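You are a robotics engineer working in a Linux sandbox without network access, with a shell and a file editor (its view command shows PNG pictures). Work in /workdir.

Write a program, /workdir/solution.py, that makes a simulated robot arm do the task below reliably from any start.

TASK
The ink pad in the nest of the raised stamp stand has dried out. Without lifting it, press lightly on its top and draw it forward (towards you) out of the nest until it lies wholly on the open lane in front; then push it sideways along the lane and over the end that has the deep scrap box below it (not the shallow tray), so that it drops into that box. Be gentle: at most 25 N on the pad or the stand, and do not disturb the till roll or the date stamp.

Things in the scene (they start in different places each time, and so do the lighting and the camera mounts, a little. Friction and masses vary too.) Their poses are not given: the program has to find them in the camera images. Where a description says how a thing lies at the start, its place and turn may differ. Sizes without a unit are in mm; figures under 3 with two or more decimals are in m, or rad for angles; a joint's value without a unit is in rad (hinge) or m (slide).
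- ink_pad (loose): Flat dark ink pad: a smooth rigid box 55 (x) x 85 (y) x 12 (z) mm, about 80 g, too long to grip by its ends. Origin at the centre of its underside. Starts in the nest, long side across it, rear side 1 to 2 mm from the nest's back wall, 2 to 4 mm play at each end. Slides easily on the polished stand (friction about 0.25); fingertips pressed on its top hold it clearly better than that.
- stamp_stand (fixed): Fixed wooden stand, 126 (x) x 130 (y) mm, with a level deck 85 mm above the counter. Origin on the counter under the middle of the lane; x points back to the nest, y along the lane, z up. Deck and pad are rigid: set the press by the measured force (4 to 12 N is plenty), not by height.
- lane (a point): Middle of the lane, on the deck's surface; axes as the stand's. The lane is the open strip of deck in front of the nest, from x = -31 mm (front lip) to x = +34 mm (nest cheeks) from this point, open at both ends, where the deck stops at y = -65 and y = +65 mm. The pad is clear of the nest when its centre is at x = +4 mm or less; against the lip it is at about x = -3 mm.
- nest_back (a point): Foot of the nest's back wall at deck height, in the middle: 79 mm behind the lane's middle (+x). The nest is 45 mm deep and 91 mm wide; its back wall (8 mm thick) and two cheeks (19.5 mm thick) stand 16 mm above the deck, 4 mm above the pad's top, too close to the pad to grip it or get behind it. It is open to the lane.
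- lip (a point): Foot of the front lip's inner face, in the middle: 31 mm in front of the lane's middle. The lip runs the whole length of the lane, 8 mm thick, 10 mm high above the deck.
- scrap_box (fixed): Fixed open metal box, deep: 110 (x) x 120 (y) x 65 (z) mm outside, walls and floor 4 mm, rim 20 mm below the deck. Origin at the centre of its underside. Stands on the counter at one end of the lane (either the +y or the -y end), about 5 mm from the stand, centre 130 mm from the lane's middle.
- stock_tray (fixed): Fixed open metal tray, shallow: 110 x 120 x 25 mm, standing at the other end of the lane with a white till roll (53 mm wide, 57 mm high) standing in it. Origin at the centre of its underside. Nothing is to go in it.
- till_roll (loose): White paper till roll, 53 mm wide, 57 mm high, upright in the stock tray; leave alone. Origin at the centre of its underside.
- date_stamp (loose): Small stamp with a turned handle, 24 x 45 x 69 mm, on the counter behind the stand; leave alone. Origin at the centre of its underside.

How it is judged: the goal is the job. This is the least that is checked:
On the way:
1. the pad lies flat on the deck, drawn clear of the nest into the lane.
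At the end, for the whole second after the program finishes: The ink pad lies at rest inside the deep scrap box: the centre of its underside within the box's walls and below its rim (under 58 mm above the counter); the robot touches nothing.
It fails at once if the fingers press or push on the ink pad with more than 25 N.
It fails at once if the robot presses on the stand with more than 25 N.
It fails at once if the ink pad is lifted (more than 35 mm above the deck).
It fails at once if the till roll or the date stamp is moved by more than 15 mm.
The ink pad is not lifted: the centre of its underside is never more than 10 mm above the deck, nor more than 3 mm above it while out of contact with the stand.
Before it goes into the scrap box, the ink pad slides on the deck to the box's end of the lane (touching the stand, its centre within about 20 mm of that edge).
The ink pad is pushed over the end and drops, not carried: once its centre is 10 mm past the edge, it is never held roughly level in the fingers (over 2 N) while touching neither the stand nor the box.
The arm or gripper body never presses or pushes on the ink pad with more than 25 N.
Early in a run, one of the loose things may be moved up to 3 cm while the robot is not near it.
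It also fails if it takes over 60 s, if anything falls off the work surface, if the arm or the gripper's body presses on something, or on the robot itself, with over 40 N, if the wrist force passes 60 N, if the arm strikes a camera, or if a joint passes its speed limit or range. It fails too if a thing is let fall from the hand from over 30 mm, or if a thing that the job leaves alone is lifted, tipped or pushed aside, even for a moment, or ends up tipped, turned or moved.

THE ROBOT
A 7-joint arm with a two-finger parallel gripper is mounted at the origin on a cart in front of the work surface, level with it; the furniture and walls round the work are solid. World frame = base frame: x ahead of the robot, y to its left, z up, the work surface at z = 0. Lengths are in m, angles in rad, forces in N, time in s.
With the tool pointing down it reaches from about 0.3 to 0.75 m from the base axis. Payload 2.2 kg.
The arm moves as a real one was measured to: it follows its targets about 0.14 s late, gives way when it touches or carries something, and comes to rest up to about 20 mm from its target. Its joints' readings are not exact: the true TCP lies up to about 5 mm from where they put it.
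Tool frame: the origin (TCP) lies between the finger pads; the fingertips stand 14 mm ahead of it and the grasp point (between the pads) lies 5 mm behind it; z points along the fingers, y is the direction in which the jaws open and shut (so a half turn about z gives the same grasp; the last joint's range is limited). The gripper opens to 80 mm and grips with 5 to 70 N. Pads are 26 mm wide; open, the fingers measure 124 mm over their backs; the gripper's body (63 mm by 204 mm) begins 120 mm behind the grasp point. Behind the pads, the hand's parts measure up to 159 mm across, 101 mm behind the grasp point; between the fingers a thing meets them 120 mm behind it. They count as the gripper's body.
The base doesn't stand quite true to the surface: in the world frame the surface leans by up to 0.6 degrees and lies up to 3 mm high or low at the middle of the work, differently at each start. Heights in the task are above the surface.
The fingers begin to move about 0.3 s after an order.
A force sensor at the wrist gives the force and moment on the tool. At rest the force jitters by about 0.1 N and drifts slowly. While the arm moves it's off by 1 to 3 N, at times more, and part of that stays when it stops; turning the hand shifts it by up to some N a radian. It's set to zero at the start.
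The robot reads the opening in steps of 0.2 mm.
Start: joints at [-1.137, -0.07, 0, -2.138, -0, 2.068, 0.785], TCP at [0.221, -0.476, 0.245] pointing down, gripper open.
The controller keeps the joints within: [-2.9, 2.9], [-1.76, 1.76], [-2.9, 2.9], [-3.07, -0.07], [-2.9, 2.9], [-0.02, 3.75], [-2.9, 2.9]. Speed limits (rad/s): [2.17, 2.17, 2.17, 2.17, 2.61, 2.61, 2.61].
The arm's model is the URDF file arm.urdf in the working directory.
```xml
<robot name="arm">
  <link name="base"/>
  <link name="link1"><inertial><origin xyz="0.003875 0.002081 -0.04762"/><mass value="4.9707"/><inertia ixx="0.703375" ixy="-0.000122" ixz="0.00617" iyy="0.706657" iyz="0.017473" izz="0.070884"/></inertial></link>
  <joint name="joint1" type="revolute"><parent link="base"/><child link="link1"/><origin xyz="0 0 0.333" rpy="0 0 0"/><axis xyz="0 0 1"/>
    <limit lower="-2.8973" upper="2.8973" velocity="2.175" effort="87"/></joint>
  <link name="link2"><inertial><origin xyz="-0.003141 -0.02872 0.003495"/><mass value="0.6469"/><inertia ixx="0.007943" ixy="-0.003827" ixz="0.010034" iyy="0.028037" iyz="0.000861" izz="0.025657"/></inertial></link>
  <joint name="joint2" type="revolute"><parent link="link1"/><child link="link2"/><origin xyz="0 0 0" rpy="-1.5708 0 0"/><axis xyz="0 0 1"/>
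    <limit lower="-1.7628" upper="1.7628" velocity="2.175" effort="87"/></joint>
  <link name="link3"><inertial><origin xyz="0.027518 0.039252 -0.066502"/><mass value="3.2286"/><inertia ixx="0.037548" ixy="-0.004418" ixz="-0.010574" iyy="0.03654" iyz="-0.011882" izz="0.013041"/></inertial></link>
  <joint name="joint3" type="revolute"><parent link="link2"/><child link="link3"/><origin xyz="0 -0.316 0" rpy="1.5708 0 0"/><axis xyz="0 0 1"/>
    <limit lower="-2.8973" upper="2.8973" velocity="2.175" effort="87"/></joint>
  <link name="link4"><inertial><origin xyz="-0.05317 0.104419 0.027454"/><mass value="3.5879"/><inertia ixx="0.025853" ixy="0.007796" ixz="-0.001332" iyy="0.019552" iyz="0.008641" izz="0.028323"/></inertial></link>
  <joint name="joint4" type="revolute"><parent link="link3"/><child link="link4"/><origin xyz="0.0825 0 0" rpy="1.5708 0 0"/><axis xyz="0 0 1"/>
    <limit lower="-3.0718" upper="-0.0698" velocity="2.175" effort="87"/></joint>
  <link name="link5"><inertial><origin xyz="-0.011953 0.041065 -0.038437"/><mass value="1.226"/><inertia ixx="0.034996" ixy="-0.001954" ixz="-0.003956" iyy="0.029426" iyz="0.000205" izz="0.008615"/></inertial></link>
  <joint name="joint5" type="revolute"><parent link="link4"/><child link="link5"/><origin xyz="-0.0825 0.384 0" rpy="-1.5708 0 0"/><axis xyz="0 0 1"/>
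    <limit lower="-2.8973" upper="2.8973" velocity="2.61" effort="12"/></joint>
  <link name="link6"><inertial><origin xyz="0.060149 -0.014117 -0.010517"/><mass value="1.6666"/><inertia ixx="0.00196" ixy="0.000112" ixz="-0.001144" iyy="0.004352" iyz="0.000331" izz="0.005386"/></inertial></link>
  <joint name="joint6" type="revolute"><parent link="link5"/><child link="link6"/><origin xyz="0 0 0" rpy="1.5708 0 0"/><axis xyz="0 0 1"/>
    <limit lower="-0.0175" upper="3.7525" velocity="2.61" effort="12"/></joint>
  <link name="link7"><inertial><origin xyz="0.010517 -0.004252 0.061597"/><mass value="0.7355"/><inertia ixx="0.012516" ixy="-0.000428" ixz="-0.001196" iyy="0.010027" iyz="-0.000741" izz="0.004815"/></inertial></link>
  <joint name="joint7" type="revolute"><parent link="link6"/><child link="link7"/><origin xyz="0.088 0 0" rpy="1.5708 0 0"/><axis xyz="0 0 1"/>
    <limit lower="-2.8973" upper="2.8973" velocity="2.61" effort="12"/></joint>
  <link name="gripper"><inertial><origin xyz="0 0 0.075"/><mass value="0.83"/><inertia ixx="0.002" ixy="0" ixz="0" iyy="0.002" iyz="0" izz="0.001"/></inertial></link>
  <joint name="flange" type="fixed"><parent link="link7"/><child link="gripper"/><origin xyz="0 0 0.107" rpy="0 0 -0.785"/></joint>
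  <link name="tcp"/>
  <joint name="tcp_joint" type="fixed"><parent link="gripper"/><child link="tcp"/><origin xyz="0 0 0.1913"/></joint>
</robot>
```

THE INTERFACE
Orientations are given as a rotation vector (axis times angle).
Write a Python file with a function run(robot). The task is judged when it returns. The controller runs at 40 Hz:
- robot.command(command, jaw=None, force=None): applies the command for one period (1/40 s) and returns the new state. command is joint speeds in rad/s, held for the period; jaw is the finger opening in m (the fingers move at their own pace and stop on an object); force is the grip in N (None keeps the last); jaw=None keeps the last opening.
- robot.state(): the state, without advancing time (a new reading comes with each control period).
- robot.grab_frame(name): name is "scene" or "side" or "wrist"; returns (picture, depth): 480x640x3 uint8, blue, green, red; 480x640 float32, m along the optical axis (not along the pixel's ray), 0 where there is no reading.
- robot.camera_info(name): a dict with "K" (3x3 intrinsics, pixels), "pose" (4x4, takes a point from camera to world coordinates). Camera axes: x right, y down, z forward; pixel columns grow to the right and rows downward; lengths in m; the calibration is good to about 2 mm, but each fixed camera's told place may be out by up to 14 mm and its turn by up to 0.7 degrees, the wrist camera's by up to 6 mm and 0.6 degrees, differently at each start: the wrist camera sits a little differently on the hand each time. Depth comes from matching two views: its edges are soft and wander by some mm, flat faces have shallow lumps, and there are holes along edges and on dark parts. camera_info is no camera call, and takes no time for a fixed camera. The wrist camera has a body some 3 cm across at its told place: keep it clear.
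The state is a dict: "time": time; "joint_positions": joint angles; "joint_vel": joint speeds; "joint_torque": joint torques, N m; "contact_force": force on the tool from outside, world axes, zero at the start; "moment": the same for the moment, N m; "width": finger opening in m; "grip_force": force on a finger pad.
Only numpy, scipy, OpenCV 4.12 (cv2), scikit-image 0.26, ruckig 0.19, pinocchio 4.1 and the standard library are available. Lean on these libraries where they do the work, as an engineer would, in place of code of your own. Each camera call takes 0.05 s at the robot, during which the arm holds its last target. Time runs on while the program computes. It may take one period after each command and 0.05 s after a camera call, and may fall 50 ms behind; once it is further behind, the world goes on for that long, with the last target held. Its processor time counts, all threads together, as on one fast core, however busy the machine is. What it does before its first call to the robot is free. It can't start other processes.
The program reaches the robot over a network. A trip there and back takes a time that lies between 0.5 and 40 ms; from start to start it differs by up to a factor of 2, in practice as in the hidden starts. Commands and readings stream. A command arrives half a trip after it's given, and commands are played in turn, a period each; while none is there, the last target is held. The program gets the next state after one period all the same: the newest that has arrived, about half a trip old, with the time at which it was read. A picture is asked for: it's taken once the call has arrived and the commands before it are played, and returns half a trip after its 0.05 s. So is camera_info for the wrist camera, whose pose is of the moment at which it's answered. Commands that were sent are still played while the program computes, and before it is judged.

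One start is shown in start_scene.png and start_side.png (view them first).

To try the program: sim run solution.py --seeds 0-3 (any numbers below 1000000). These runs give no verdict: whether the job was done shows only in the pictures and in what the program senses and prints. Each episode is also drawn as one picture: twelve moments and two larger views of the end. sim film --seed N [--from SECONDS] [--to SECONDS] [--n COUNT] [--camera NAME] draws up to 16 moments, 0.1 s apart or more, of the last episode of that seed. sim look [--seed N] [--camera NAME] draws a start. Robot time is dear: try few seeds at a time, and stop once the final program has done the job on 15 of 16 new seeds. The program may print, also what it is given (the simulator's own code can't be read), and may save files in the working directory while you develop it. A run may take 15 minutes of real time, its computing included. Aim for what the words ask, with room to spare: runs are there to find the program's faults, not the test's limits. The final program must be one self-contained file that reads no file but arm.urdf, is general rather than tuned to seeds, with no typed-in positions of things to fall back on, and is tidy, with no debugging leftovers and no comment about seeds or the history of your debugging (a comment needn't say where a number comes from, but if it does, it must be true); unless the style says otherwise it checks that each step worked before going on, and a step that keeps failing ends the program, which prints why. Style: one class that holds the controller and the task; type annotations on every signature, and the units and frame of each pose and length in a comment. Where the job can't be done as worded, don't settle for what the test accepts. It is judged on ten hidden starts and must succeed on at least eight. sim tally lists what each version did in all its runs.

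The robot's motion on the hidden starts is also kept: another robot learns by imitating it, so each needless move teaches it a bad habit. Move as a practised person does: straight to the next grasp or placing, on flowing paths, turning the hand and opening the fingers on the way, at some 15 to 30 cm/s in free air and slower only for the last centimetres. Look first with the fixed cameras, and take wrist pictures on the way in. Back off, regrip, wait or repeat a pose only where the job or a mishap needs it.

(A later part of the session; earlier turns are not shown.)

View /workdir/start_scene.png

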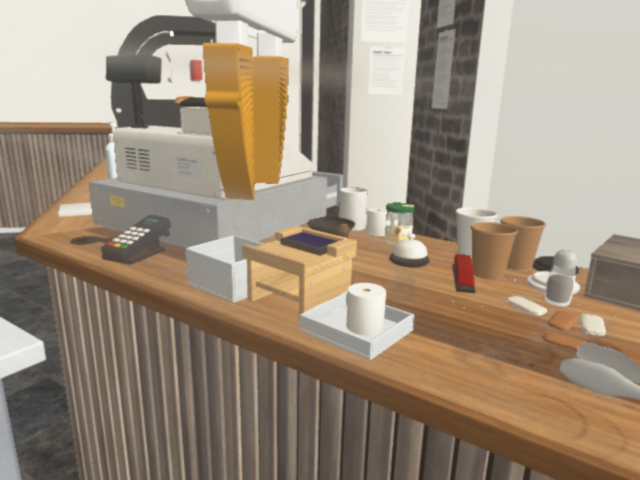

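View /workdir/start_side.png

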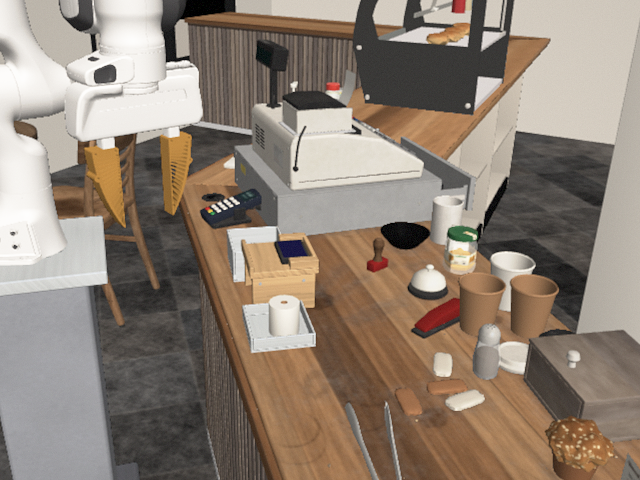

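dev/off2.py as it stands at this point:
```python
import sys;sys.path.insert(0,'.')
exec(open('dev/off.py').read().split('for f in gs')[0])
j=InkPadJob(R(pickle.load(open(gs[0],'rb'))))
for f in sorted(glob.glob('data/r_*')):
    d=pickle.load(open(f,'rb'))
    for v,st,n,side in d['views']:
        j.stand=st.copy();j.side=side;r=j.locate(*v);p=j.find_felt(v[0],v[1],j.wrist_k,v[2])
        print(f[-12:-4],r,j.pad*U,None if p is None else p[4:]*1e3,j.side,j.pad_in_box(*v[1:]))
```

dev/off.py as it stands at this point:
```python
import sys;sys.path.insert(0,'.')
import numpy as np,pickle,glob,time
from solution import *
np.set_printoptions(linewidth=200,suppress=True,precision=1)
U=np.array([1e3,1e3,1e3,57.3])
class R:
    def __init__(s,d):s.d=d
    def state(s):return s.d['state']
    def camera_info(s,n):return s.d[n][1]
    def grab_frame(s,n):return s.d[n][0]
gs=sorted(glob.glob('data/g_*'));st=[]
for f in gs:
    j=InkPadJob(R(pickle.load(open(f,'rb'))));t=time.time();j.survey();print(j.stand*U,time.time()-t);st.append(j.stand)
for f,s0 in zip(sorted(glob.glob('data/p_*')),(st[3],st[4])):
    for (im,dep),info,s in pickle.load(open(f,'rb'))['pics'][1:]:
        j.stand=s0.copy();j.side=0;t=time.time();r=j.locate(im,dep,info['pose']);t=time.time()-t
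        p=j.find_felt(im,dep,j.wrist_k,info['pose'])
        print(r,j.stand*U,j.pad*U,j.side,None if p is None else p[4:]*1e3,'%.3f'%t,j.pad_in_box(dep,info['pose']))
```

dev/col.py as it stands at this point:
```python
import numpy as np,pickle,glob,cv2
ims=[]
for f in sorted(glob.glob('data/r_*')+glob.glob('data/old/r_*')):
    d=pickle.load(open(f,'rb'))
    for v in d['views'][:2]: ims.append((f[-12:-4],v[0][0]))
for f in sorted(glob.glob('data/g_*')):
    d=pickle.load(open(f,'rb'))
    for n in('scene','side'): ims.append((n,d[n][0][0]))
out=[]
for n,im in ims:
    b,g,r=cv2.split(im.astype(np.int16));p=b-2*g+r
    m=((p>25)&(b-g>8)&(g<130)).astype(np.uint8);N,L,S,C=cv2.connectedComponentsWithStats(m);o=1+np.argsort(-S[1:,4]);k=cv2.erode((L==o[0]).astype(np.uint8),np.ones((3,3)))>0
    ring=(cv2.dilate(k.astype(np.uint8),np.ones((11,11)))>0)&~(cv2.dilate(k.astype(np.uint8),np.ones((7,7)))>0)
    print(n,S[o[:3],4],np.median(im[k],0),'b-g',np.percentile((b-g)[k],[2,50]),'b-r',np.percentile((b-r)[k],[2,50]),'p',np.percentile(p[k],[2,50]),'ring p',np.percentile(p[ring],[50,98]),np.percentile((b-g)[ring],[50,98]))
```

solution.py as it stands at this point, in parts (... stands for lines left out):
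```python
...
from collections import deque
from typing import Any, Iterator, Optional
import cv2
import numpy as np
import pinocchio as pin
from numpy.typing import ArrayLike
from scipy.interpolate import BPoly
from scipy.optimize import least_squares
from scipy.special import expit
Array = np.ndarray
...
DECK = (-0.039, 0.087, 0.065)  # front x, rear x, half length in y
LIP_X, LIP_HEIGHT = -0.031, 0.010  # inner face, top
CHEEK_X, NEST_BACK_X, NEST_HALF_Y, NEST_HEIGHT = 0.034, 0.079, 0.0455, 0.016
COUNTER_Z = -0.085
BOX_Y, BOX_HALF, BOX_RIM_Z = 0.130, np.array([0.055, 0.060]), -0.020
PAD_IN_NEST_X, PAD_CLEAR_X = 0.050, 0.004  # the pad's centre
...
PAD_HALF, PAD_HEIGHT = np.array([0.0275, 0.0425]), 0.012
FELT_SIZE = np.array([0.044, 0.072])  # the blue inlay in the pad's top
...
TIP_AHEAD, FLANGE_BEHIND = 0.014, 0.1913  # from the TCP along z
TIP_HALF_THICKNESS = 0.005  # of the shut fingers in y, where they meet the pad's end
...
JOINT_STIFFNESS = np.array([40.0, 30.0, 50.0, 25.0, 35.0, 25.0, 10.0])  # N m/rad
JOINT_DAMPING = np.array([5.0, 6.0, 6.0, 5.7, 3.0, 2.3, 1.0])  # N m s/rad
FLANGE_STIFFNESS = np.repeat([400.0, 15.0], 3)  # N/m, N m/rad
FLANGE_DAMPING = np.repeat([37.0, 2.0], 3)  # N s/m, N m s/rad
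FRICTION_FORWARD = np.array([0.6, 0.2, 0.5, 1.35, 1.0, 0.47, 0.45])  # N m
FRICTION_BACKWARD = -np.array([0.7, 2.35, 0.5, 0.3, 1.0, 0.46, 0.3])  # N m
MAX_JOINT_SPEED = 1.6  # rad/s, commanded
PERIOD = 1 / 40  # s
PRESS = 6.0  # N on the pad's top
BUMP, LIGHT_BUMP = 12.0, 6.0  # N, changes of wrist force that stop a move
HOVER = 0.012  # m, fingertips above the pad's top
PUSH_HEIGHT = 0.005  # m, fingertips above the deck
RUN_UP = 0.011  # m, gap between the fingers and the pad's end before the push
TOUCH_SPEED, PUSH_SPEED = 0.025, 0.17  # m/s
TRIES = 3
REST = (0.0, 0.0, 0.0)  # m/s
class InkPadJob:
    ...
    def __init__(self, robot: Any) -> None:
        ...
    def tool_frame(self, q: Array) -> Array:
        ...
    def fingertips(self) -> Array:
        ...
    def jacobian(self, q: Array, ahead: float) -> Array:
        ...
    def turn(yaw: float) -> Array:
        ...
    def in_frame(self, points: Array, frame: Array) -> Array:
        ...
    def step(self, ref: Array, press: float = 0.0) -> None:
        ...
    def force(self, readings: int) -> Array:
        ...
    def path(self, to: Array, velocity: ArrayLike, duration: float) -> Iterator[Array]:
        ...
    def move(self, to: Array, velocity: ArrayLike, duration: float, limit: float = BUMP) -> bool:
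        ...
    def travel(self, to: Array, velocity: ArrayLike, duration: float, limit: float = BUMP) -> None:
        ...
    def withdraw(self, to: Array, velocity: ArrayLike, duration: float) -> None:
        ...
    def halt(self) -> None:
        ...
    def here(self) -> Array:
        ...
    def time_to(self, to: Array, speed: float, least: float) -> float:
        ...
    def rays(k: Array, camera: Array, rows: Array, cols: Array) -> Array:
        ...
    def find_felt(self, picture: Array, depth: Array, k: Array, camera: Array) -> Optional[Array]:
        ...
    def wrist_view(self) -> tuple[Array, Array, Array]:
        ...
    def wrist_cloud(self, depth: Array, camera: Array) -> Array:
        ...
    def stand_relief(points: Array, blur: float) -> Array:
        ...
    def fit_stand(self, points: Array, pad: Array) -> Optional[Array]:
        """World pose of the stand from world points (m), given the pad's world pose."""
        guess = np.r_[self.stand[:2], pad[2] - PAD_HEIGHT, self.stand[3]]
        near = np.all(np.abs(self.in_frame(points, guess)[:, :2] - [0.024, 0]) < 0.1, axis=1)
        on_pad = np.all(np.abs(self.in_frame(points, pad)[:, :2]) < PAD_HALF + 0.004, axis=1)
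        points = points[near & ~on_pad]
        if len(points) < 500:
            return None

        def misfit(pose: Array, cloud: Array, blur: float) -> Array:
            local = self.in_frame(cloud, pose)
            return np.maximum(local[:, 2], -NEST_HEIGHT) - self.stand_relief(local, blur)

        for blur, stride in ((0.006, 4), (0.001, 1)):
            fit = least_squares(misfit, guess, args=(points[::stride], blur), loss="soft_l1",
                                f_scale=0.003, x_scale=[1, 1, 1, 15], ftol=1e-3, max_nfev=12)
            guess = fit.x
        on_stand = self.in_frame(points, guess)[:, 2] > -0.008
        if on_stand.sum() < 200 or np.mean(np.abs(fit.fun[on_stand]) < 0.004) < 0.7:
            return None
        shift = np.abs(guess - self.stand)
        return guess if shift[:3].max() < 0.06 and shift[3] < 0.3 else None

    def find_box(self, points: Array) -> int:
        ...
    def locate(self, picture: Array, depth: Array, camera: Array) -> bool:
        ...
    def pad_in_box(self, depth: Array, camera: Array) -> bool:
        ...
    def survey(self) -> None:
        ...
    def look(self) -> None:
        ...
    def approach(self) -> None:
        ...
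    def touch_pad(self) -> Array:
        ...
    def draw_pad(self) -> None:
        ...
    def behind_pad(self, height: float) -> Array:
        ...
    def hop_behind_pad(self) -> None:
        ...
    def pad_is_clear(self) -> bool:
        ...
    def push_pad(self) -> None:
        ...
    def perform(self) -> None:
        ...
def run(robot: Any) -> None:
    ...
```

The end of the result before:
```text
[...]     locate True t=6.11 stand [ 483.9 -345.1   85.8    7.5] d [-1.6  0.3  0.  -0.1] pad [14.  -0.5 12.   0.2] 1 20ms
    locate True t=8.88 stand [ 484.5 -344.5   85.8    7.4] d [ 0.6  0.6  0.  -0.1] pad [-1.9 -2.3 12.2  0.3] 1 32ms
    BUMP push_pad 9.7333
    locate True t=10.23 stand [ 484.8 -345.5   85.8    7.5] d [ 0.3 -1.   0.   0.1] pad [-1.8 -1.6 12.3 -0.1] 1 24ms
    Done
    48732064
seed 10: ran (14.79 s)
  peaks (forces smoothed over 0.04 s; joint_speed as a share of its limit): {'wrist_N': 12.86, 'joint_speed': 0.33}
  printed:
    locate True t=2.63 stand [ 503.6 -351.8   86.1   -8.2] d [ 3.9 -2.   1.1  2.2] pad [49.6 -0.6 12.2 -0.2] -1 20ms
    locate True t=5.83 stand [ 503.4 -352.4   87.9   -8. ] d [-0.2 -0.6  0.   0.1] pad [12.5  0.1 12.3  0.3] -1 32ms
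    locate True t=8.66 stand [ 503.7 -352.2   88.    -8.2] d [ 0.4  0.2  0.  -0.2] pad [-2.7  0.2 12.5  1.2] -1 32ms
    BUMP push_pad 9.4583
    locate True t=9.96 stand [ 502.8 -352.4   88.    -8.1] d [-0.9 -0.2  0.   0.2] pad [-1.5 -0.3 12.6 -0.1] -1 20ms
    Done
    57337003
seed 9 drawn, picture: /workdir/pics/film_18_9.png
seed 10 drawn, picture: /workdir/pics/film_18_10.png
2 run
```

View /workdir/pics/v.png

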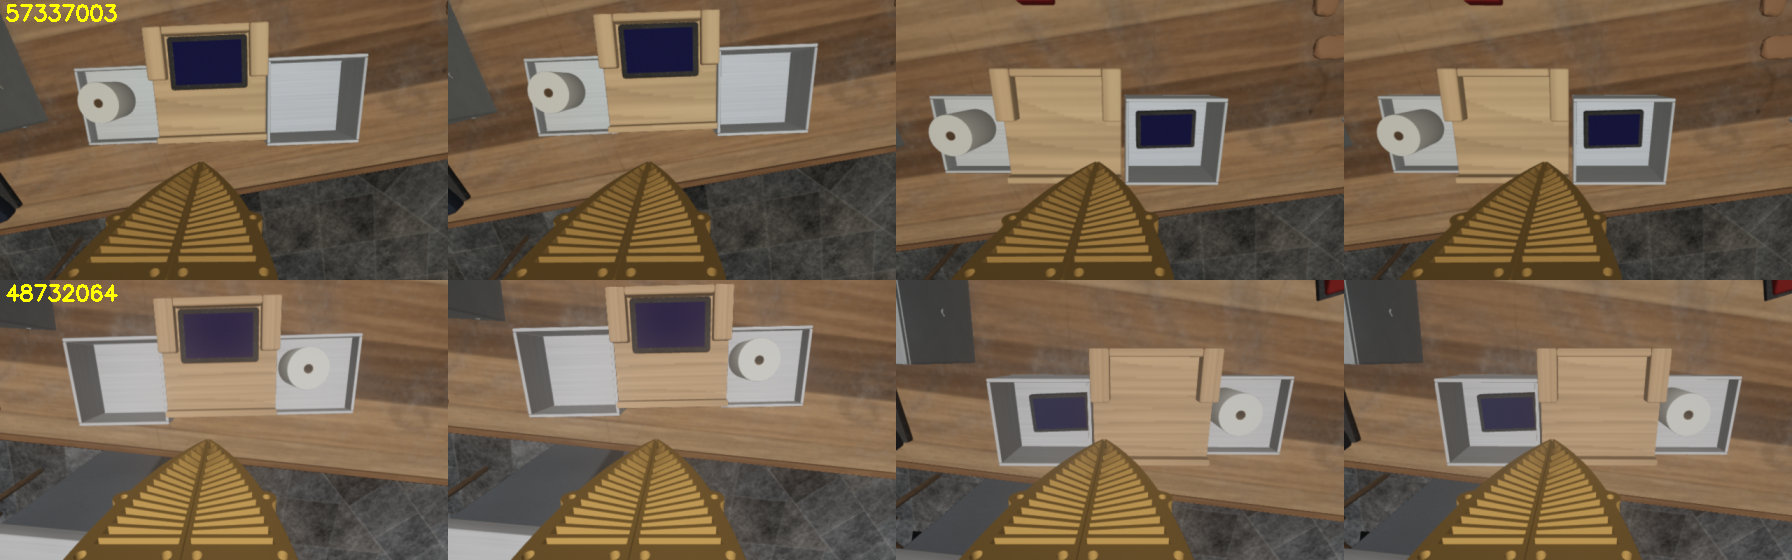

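```bash
cd /workdir; cat > dev/off3.py <<'E'
import sys;sys.path.insert(0,'.')
exec(open('dev/off.py').read().split('for f in gs')[0])
j=InkPadJob(R(pickle.load(open(gs[0],'rb'))));rng=np.random.default_rng(0)
for f in sorted(glob.glob('data/old/r_*')):
    d=pickle.load(open(f,'rb'));v,st,n,_=d['views'][0];j.stand=st.copy();j.side=0;j.locate(*v);S=j.stand.copy();sd=j.side;ok=bad=0
    for k in range(40):
        j.stand=S+rng.uniform(-1,1,4)*[.04,.03,0,.15];j.side=0;r=j.locate(*v)
        g=np.abs((j.stand-S)*U).max()<1.5 and j.side==sd
        ok+=r and g;bad+=r and not g
    print(ok,bad)
E
python3 dev/off3.py; sim run solution.py --seeds 100-107
```

```text
35 0
37 0
36 0
40 0
32 0
36 0
34 0
38 0
seed 100: ran (8.81 s)
  peaks (forces smoothed over 0.04 s; joint_speed as a share of its limit): {'wrist_N': 6.98, 'joint_speed': 0.28}
  printed:
    Done: the ink pad is in the scrap box.
seed 101: ran (8.66 s)
  peaks (forces smoothed over 0.04 s; joint_speed as a share of its limit): {'wrist_N': 7.23, 'joint_speed': 0.49}
  printed:
    Done: the ink pad is in the scrap box.
seed 102: ran (8.46 s)
  peaks (forces smoothed over 0.04 s; joint_speed as a share of its limit): {'wrist_N': 7.03, 'joint_speed': 0.4}
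  printed:
    Done: the ink pad is in the scrap box.
seed 103: ran (8.71 s)
  peaks (forces smoothed over 0.04 s; joint_speed as a share of its limit): {'wrist_N': 7.05, 'joint_speed': 0.52}
  printed:
    Done: the ink pad is in the scrap box.
seed 104: ran (8.81 s)
  peaks (forces smoothed over 0.04 s; joint_speed as a share of its limit): {'wrist_N': 7.07, 'joint_speed': 0.3}
  printed:
    Done: the ink pad is in the scrap box.
seed 105: ran (8.73 s)
  peaks (forces smoothed over 0.04 s; joint_speed as a share of its limit): {'wrist_N': 7.12, 'joint_speed': 0.42}
  printed:
    Done: the ink pad is in the scrap box.
seed 106: ran (8.76 s)
  peaks (forces smoothed over 0.04 s; joint_speed as a share of its limit): {'wrist_N': 7.08, 'joint_speed': 0.46}
  printed:
    Done: the ink pad is in the scrap box.
seed 107: ran (8.58 s)
  peaks (forces smoothed over 0.04 s; joint_speed as a share of its limit): {'wrist_N': 7.29, 'joint_speed': 0.56}
  printed:
    Done: the ink pad is in the scrap box.
seed 100 drawn, picture: /workdir/pics/film_26_100.png
seed 101 drawn, picture: /workdir/pics/film_26_101.png
seed 102 drawn, picture: /workdir/pics/film_26_102.png
seed 103 drawn, picture: /workdir/pics/film_26_103.png
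seed 104 drawn, picture: /workdir/pics/film_26_104.png
seed 105 drawn, picture: /workdir/pics/film_26_105.png
seed 106 drawn, picture: /workdir/pics/film_26_106.png
seed 107 drawn, picture: /workdir/pics/film_26_107.png
8 run
```

```bash
cd /workdir; sed -i 's/\[.04,.03,0,.15\]/[.025,.02,0,.1]/; s/range(40)/range(100)/' dev/off3.py; python3 dev/off3.py
```

```text
98 0
95 0
93 0
94 0
98 0
94 0
96 0
100 0
```

```bash
cd /workdir; python3 - <<'E'
s=open('solution.py').read()
def rep(a,b):
    global s
    assert s.count(a)==1,a
    s=s.replace(a,b)
rep("""        points = points[near & ~on_pad]
        if len(points) < 500:
            return None
""","""        points = points[near & ~on_pad]
        local = self.in_frame(points, guess)
        walls = local[local[:, 2] > NEST_HEIGHT - 0.004]
        if len(walls) < 50:
            return None
        # Start with the nest's walls lined up, as the fit only pulls in from nearby.
        low, high = np.percentile(walls[:, :2], [2, 98], axis=0)  # m, stand
        guess[:3] += self.turn(guess[3]) @ [high[0] - DECK[1], (low[1] + high[1]) / 2, 0.0]
""")
rep("((0.006, 4), (0.001, 1))","((0.003, 4), (0.001, 1))")
rep("ftol=1e-3, max_nfev=12","ftol=3e-4, max_nfev=15")
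open('solution.py','w').write(s)
E
python3 dev/off3.py | xargs; sed -i 's/\[.025,.02,0,.1\]/[.04,.03,0,.17]/' dev/off3.py; python3 dev/off3.py | xargs; python3 dev/off.py | tail -12; sed -i 's#data/r_\*#data/old/r_*#' dev/off2.py; python3 dev/off2.py
```

```text
100 0 100 0 100 0 100 0 100 0 100 0 100 0 100 0
100 0 100 0 100 0 100 0 100 0 100 0 100 0 100 0
True [ 442.6 -345.6   86.2    2.7] [49.7  0.5 12.7 -0.3] -1 [44.4 72.5] 0.017 False
True [ 442.7 -346.    87.5    2.6] [49.8  0.7 11.8 -0.1] -1 [44.1 72.2] 0.015 False
True [ 443.  -346.    87.6    2.8] [49.8  0.3 11.8 -0.1] -1 [44.4 72.1] 0.017 False
True [ 442.4 -345.5   86.9    2.7] [13.5 -3.1 12.   0.7] -1 [44.1 72.3] 0.026 False
True [ 442.5 -345.8   86.8    2.7] [13.4 -2.9 12.   0.8] -1 [44.1 72.3] 0.021 False
True [ 443.1 -345.6   86.7    2.6] [13.2 -3.2 12.   0.8] -1 [44.3 72.3] 0.021 False
True [ 495.3 -399.3   86.9   -9.6] [49.8 -0.4 12.1  0.1] -1 [44. 72.] 0.015 False
True [ 495.2 -399.7   87.8   -9.6] [50.2 -0.5 11.5  0. ] -1 [44.2 71.9] 0.014 False
True [ 495.3 -400.    87.7   -9.5] [50.2 -0.3 11.5  0.1] -1 [44.3 72. ] 0.015 False
True [ 495.4 -399.2   86.7   -9.7] [18.1 -4.6 12.5  7.4] -1 [44.2 71.9] 0.024 False
True [ 495.6 -399.4   86.8   -9.4] [17.8 -4.6 12.5  7.2] -1 [44.1 71.9] 0.023 False
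True [ 496.1 -398.9   87.    -9.6] [18.  -4.8 12.4  7.6] -1 [44.1 72.1] 0.024 False
95153369 True [49.7  0.5 12.7 -0.4] [44.3 72.5] -1 False
95153369 True [-2.2 -0.5 11.8  0.1] [43.5 72.1] -1 False
95153369 False [-2.2 -0.5 11.8  0.1] None -1 True
53464496 True [49.9 -0.3 12.1  0.2] [44.1 72. ] -1 False
53464496 True [-1.9 -0.5 12.5 -0.2] [43.7 72. ] -1 False
53464496 False [-1.9 -0.5 12.5 -0.2] None -1 True
62437149 True [49.2 -0.  12.3 -0.2] [43.7 72.2] 1 False
62437149 True [-3.5 -0.4 12.1  0.3] [43.3 72. ] 1 False
62437149 False [-3.5 -0.4 12.1  0.3] None 1 True
94321760 True [49.4  0.6 12.1  0. ] [44.4 72.6] 1 False
94321760 True [-3.9 -0.6 12.6  0.4] [44.4 72.7] 1 False
94321760 False [-3.9 -0.6 12.6  0.4] None 1 True
41065958 True [49.7  0.4 12.3  0. ] [44.1 72.3] -1 False
41065958 True [-3.7 -0.2 12.2 -0.3] [43.8 72.1] -1 False
41065958 False [-3.7 -0.2 12.2 -0.3] None -1 True
10170552 True [49.8  0.3 12.2  1. ] [43.7 72.2] 1 False
10170552 True [-3.5 -0.3 12.4  0.1] [44.2 71.8] 1 False
10170552 False [-3.5 -0.3 12.4  0.1] None 1 True
03033910 True [49.9 -0.3 12.2 -0.2] [44.1 72.2] -1 False
03033910 True [-3.8 -0.8 12.5 -0.2] [43.5 72.2] -1 False
03033910 False [-3.8 -0.8 12.5 -0.2] None -1 True
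06065352 True [50.3 -0.1 12.5  0.1] [44.1 71.8] 1 False
06065352 True [-3.2  0.5 12.1  0.1] [43.6 71.6] 1 False
06065352 False [-3.2  0.5 12.1  0.1] None 1 True
```

```bash
cd /workdir; sim run solution.py --seeds 200-207 | grep -v -e printed -e drawn | sed 's/peaks.*limit)://' | paste - - -
```

```text
seed 200: ran (8.68 s)	   {'wrist_N': 7.25, 'joint_speed': 0.34}	    Done: the ink pad is in the scrap box.
seed 201: ran (8.43 s)	   {'wrist_N': 7.27, 'joint_speed': 0.48}	    Done: the ink pad is in the scrap box.
seed 202: ran (8.91 s)	   {'wrist_N': 6.96, 'joint_speed': 0.32}	    Done: the ink pad is in the scrap box.
seed 203: ran (8.46 s)	   {'wrist_N': 6.91, 'joint_speed': 0.35}	    Done: the ink pad is in the scrap box.
seed 204: ran (8.96 s)	   {'wrist_N': 7.12, 'joint_speed': 0.22}	    Done: the ink pad is in the scrap box.
seed 205: ran (9.01 s)	   {'wrist_N': 7.08, 'joint_speed': 0.26}	    Done: the ink pad is in the scrap box.
seed 206: ran (8.88 s)	   {'wrist_N': 7.16, 'joint_speed': 0.27}	    Done: the ink pad is in the scrap box.
seed 207: ran (8.96 s)	   {'wrist_N': 7.68, 'joint_speed': 0.35}	    Done: the ink pad is in the scrap box.
8 run
```

```bash
cd /workdir; sim run solution.py --seeds 208-215 | grep -v -e printed -e drawn | sed 's/peaks.*limit)://' | paste - - -
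python3 - <<'E'
import cv2,glob,numpy as np
t=[]
for s in range(200,216):
    im=cv2.imread(glob.glob(f'pics/film_*_{s}.png')[0])[675+60:675+330,:600];im=cv2.resize(im,None,fx=.8,fy=.8,interpolation=cv2.INTER_AREA);cv2.putText(im,str(s),(5,20),0,.7,(0,255,255),2);t.append(im)
cv2.imwrite('pics/end.png',np.vstack([np.hstack(t[i:i+4]) for i in range(0,16,4)]))
E
sim tally; cp pics/film_*_207.png pics/one.png; sed -n 175,420p solution.py
```

View /workdir/pics/end.png

View /workdir/pics/one.png

```text
seed 208: ran (8.71 s)	   {'wrist_N': 7.18, 'joint_speed': 0.43}	    Done: the ink pad is in the scrap box.
seed 209: ran (8.91 s)	   {'wrist_N': 6.82, 'joint_speed': 0.23}	    Done: the ink pad is in the scrap box.
seed 210: ran (8.93 s)	   {'wrist_N': 7.08, 'joint_speed': 0.37}	    Done: the ink pad is in the scrap box.
seed 211: ran (8.83 s)	   {'wrist_N': 7.26, 'joint_speed': 0.41}	    Done: the ink pad is in the scrap box.
seed 212: ran (8.58 s)	   {'wrist_N': 7.31, 'joint_speed': 0.53}	    Done: the ink pad is in the scrap box.
seed 213: ran (9.01 s)	   {'wrist_N': 7.12, 'joint_speed': 0.31}	    Done: the ink pad is in the scrap box.
seed 214: ran (8.66 s)	   {'wrist_N': 6.99, 'joint_speed': 0.51}	    Done: the ink pad is in the scrap box.
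seed 215: ran (8.66 s)	   {'wrist_N': 7.24, 'joint_speed': 0.5}	    Done: the ink pad is in the scrap box.
8 run		
version 1, dev/grab.py: 6 runs, on seeds 0-5; peak wrist force 0 N, highest fall 0 mm, largest shift of a thing to be left alone 0 mm
version 2, dev/probe.py: 2 runs, on seeds 3-4; peak wrist force 7 N, highest fall 0 mm, largest shift of a thing to be left alone 0 mm
version 3, dev/t.py: 2 runs, on seeds 3-4; peak wrist force 7 N, highest fall 22 mm, largest shift of a thing to be left alone 0 mm
version 4, dev/t.py: 6 runs, on seeds 5-10; peak wrist force 7 N, highest fall 26 mm, largest shift of a thing to be left alone 0 mm
version 5, dev/f.py: 2 runs, on seeds 9-10; peak wrist force 13 N, highest fall 23 mm, largest shift of a thing to be left alone 0 mm
version 6, solution.py: 8 runs, on seeds 100-107; peak wrist force 7 N, highest fall 28 mm, largest shift of a thing to be left alone 0 mm
version 7, solution.py as it stands: 16 runs, on seeds 200-215; peak wrist force 8 N, highest fall 28 mm, largest shift of a thing to be left alone 0 mm
        """Follow a path (see there); stop and return False if the force changes by limit (N)."""
        before = self.force(4)
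        for ref in self.path(to, velocity, duration):
            self.step(ref)
            if np.linalg.norm(self.force(2) - before) > limit:
                self.halt()
                return False
        return True

    def travel(self, to: Array, velocity: ArrayLike, duration: float, limit: float = BUMP) -> None:
        """Like move, on a path that should lie in free air."""
        if not self.move(to, velocity, duration, limit):
            raise RuntimeError("the hand met something in what should be free air")

    def withdraw(self, to: Array, velocity: ArrayLike, duration: float) -> None:
        """Like move, on a path that leads out of contact, so that the force may change."""
        for ref in self.path(to, velocity, duration):
            self.step(ref)

    def halt(self) -> None:
        """Drop the reference onto where the fingertips are, at rest."""
        ref = np.zeros((3, 4))
        ref[0] = [*self.fingertips(), self.ref[0, 3]]
        self.trim_pause = 4
        self.step(ref)

    def here(self) -> Array:
        """The reference position of the fingertips (m, stand)."""
        return self.in_frame(self.ref[0, :3], self.stand)

    def time_to(self, to: Array, speed: float, least: float) -> float:
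        """Time (s, no less than `least`) to reach `to` (m, stand) at a mean speed (m/s)."""
        return max(least, float(np.linalg.norm(to - self.here())) / speed)

    # Perception

    @staticmethod
    def rays(k: Array, camera: Array, rows: Array, cols: Array) -> Array:
        """World rays of unit depth through pixels; camera is camera to world (4x4, m)."""
        return np.c_[cols, rows, np.ones(len(rows))] @ (camera[:3, :3] @ np.linalg.inv(k)).T

    def find_felt(self, picture: Array, depth: Array, k: Array, camera: Array) -> Optional[Array]:
        """World pose of the pad's top and the felt's size (m); None if none is seen at deck height.

        Depth is in m, k in pixels, and camera is camera to world (4x4, m).
        """
        blue, green, red = cv2.split(picture.astype(np.int16))
        mask = (blue - 2 * green + red > 18) & (blue - green > 4)  # holds under warm glare too
        count, labels, stats, _ = cv2.connectedComponentsWithStats(mask.astype(np.uint8))
        for label in 1 + np.argsort(-stats[1:count, cv2.CC_STAT_AREA])[:6]:
            left, top, width, height = stats[label, :4]
            rows, cols = np.nonzero(labels[top:top + height, left:left + width] == label)
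            rows, cols = rows + top, cols + left
            ranges = depth[rows, cols]
            if np.count_nonzero(ranges) < 40:
                continue
            rays = self.rays(k, camera, rows, cols)
            rise = np.median((rays[:, 2] * ranges)[ranges > 0])
            if abs(camera[2, 3] + rise + COUNTER_Z - PAD_HEIGHT) > 0.035:
                continue
            flat = camera[:2, 3] + rays[:, :2] * rise / rays[:, 2:]
            centre, size, degrees = cv2.minAreaRect(flat.astype(np.float32))
            # The short axis, pointing away from the robot.
            yaw = (np.radians(degrees) + np.pi / 2 * (size[0] > size[1]) + np.pi / 2) % np.pi - np.pi / 2
            if np.abs(np.sort(size) - FELT_SIZE).max() < 0.025:
                return np.r_[centre, camera[2, 3] + rise, yaw, np.sort(size)]
        return None

    def wrist_view(self) -> tuple[Array, Array, Array]:
        """Take a wrist picture: picture, depth (m), camera to world (4x4, m)."""
        picture, depth = self.robot.grab_frame("wrist")
        self.trim_pause = 8  # the arm runs on towards its held target meanwhile
        return picture, depth, self.tool_frame(self.state["joint_positions"]) @ self.wrist_mount

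    def wrist_cloud(self, depth: Array, camera: Array) -> Array:
        """World points (m) round the stand from what wrist_view gives, without the fingers."""
        rows, cols = np.nonzero(depth[::3, ::3])
        rows, cols = 3 * rows, 3 * cols
        points = camera[:3, 3] + self.rays(self.wrist_k, camera, rows, cols) * depth[rows, cols, None]
        points = points[np.all(np.abs(self.in_frame(points, self.stand)) < [0.13, 0.24, 0.12], axis=1)]
        to_tool = self.wrist_mount @ np.linalg.inv(camera)
        x, y, z = (points @ to_tool[:3, :3].T + to_tool[:3, 3]).T  # m, tool
        return points[z > TIP_AHEAD + np.where(np.hypot(x, y) < 0.025, 0.008, -0.012)]

    @staticmethod
    def stand_relief(points: Array, blur: float) -> Array:
        """Height of the stand (m, stand) under points (m, stand), its edges blurred (m)."""
        x, y = points[:, 0], np.abs(points[:, 1])
        deck = expit((x - DECK[0]) / blur) * expit((DECK[1] - x) / blur) * expit((DECK[2] - y) / blur)
        hollow = expit((NEST_BACK_X - x) / blur) * expit((NEST_HALF_Y - y) / blur)
        top = LIP_HEIGHT * expit((LIP_X - x) / blur) + NEST_HEIGHT * expit((x - CHEEK_X) / blur) * (1 - hollow)
        return deck * top - (1 - deck) * NEST_HEIGHT

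    def fit_stand(self, points: Array, pad: Array) -> Optional[Array]:
        """World pose of the stand from world points (m), given the pad's world pose."""
        guess = np.r_[self.stand[:2], pad[2] - PAD_HEIGHT, self.stand[3]]
        near = np.all(np.abs(self.in_frame(points, guess)[:, :2] - [0.024, 0]) < 0.1, axis=1)
        on_pad = np.all(np.abs(self.in_frame(points, pad)[:, :2]) < PAD_HALF + 0.004, axis=1)
        points = points[near & ~on_pad]
        local = self.in_frame(points, guess)
        walls = local[local[:, 2] > NEST_HEIGHT - 0.004]
        if len(walls) < 50:
            return None
        # Start with the nest's walls lined up, as the fit only pulls in from nearby.
        low, high = np.percentile(walls[:, :2], [2, 98], axis=0)  # m, stand
        guess[:3] += self.turn(guess[3]) @ [high[0] - DECK[1], (low[1] + high[1]) / 2, 0.0]

        def misfit(pose: Array, cloud: Array, blur: float) -> Array:
            local = self.in_frame(cloud, pose)
            return np.maximum(local[:, 2], -NEST_HEIGHT) - self.stand_relief(local, blur)

        for blur, stride in ((0.003, 4), (0.001, 1)):
            fit = least_squares(misfit, guess, args=(points[::stride], blur), loss="soft_l1",
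                                f_scale=0.003, x_scale=[1, 1, 1, 15], ftol=3e-4, max_nfev=15)
            guess = fit.x
        on_stand = self.in_frame(points, guess)[:, 2] > -0.008
        if on_stand.sum() < 200 or np.mean(np.abs(fit.fun[on_stand]) < 0.004) < 0.7:
            return None
        shift = np.abs(guess - self.stand)
        return guess if shift[:3].max() < 0.06 and shift[3] < 0.3 else None

    def find_box(self, points: Array) -> int:
        """Sign of y (stand) at which world points (m) show the deep box's rim; 0 if unclear."""
        local = self.in_frame(points, self.stand)
        rim = local[np.abs(local[:, 2] - BOX_RIM_Z + 0.008) < 0.015]
        seen = []
        for side in (-1, 1):
            offset = rim[:, :2] * [1, side] - [0, BOX_Y]
            on_wall = (np.abs((np.abs(offset) - BOX_HALF).max(axis=1) + 0.002) < 0.007) & (offset[:, 1] > -0.04)
            bearings = np.arctan2(*offset[on_wall].T)
            seen.append(len(np.unique(np.round(np.degrees(bearings) / 10))))
        if max(seen) < max(10, 1.5 * min(seen)):
            return 0
        return 1 if seen[1] > seen[0] else -1

    def locate(self, picture: Array, depth: Array, camera: Array) -> bool:
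        """Update stand, pad and box side from what wrist_view gives; False if they aren't seen."""
        pad = self.find_felt(picture, depth, self.wrist_k, camera)
        if pad is None or np.abs(pad[4:] - FELT_SIZE).max() > 0.008:
            return False
        points = self.wrist_cloud(depth, camera)
        stand = self.fit_stand(points, pad[:4])
        if stand is None:
            return False
        self.pad = np.r_[self.in_frame(pad[:3], stand), pad[3] - stand[3]]
        if self.touched_deck_z is not None:
            stand[2] = self.touched_deck_z
        self.stand = stand
        self.side = self.side or self.find_box(points)
        return self.side != 0

    def pad_in_box(self, depth: Array, camera: Array) -> bool:
        """Whether what wrist_view gives shows something lying in the scrap box, below its rim."""
        local = self.in_frame(self.wrist_cloud(depth, camera), self.stand)
        inside = np.all(np.abs(local[:, :2] - [0, self.side * BOX_Y]) < BOX_HALF - 0.012, axis=1)
        heights = local[inside, 2]
        raised = heights[heights > np.percentile(heights, 10) + 0.008] if len(heights) else heights
        return len(raised) > 40 and np.median(raised) < BOX_RIM_Z

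    # The task

    def survey(self) -> None:
        """Place the stand roughly, from the pad as the fixed cameras see it."""
        for _ in range(TRIES):
            found = []
            for name in ("side", "scene"):
                info = self.robot.camera_info(name)
                pad = self.find_felt(*self.robot.grab_frame(name), info["K"], info["pose"])
                if pad is not None:
                    found.append(pad)
            if found:
                x, y, _, yaw = np.mean(found, axis=0)[:4]
                self.stand = np.r_[[x, y, -COUNTER_Z] - self.turn(yaw) @ [PAD_IN_NEST_X, 0, 0], yaw]
                return
        raise RuntimeError("neither fixed camera shows the ink pad")

    def look(self) -> None:
        """Locate the stand and the pad; if the view won't do, try others from in front."""
        for shift in (0.0, 0.02, -0.02):  # m, stand y
            if self.locate(*self.wrist_view()):
                return
            self.travel(np.array([-0.05, shift, 0.09]), REST, 1.0)
        if not self.locate(*self.wrist_view()):
            raise RuntimeError("the wrist camera doesn't show the pad on the stand beside a deep box")

    def approach(self) -> None:
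        """Swing in over the front of the stand and look at it in passing."""
        view = np.array([-0.04, 0.0, 0.09])  # m, stand
        # Turning the hand shifts the force reading, hence the wider limit.
        self.travel(view, (0.12, 0.0, -0.04), self.time_to(view, 0.19, 1.2), 1.5 * BUMP)
        self.look()

    def touch_pad(self) -> Array:
        """Set the fingertips on the pad's top; returns the wrist force in free air (N, world)."""
        above = np.array([*self.pad[:2], PAD_HEIGHT + HOVER])  # m, stand
        down = np.array([0.0, 0.0, -TOUCH_SPEED])
        self.travel(above, down, self.time_to(above, 0.12, 0.7))
        free = self.force(4)
        for ref in self.path(above + down * 1.1, down, 1.1):
            self.step(ref)
            if self.force(1)[2] - free[2] > 3.0:
                self.halt()
                return free
        raise RuntimeError("the fingers felt nothing where the pad's top should be")

    def draw_pad(self) -> None:
        """Press on the pad and draw it forward to the lip."""
        free = self.touch_pad()
        start = self.in_frame(self.fingertips(), self.stand)  # m, stand
        end = start + [LIP_X + PAD_HALF[0] - self.pad[0], -self.pad[1], 0.0]  # m, stand
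        press, heights = PRESS, []  # N; m, world z of the fingertips while they press
        for ref in self.path(end, REST, self.time_to(end, 0.045, 0.6)):
            self.step(ref, press)
            load = self.force(2) - free
            press = float(np.clip(press + 4.0 * PERIOD * (PRESS - load[2]), 1.0, 2 * PRESS))
            if load[2] > PRESS / 2:
                heights.append(self.fingertips()[2])
            if np.linalg.norm(load) > PRESS + BUMP:
                break
        if heights:
            self.stand[2] = self.touched_deck_z = float(np.median(heights[-10:])) - PAD_HEIGHT
        self.pad[:2] += (self.in_frame(self.fingertips(), self.stand) - start)[:2]
        self.halt()

    def behind_pad(self, height: float) -> Array:
        """The point (m, stand) off the pad's end away from the box, at height (m) over the deck."""
        reach = PAD_HALF[1] + TIP_HALF_THICKNESS + RUN_UP
        return np.array([self.pad[0] + 0.001, self.pad[1] - self.side * reach, height])

    def hop_behind_pad(self) -> None:
        """Lift off and pass over the pad's end, and look at where it now lies."""
        x, y, z = self.here()  # m, stand
        self.withdraw(np.array([x, y - self.side * 0.002, max(z, PAD_HEIGHT) + 0.007]),
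                      (0.0, -self.side * 0.03, 0.05), 0.3)
        above = self.behind_pad(PAD_HEIGHT + HOVER)
        self.travel(above, (0.0, 0.0, -0.025), self.time_to(above, 0.1, 0.6))
        self.look()

    def pad_is_clear(self) -> bool:
        """Whether the pad lies flat in the lane with its corners in front of the cheeks."""
        rear = self.pad[0] + PAD_HALF[1] * abs(np.sin(self.pad[3]))
        return rear < PAD_CLEAR_X and abs(self.pad[2] - PAD_HEIGHT) < 0.004

    def push_pad(self) -> None:
        """Come down behind the pad, push it over the end of the lane and rise clear.
```

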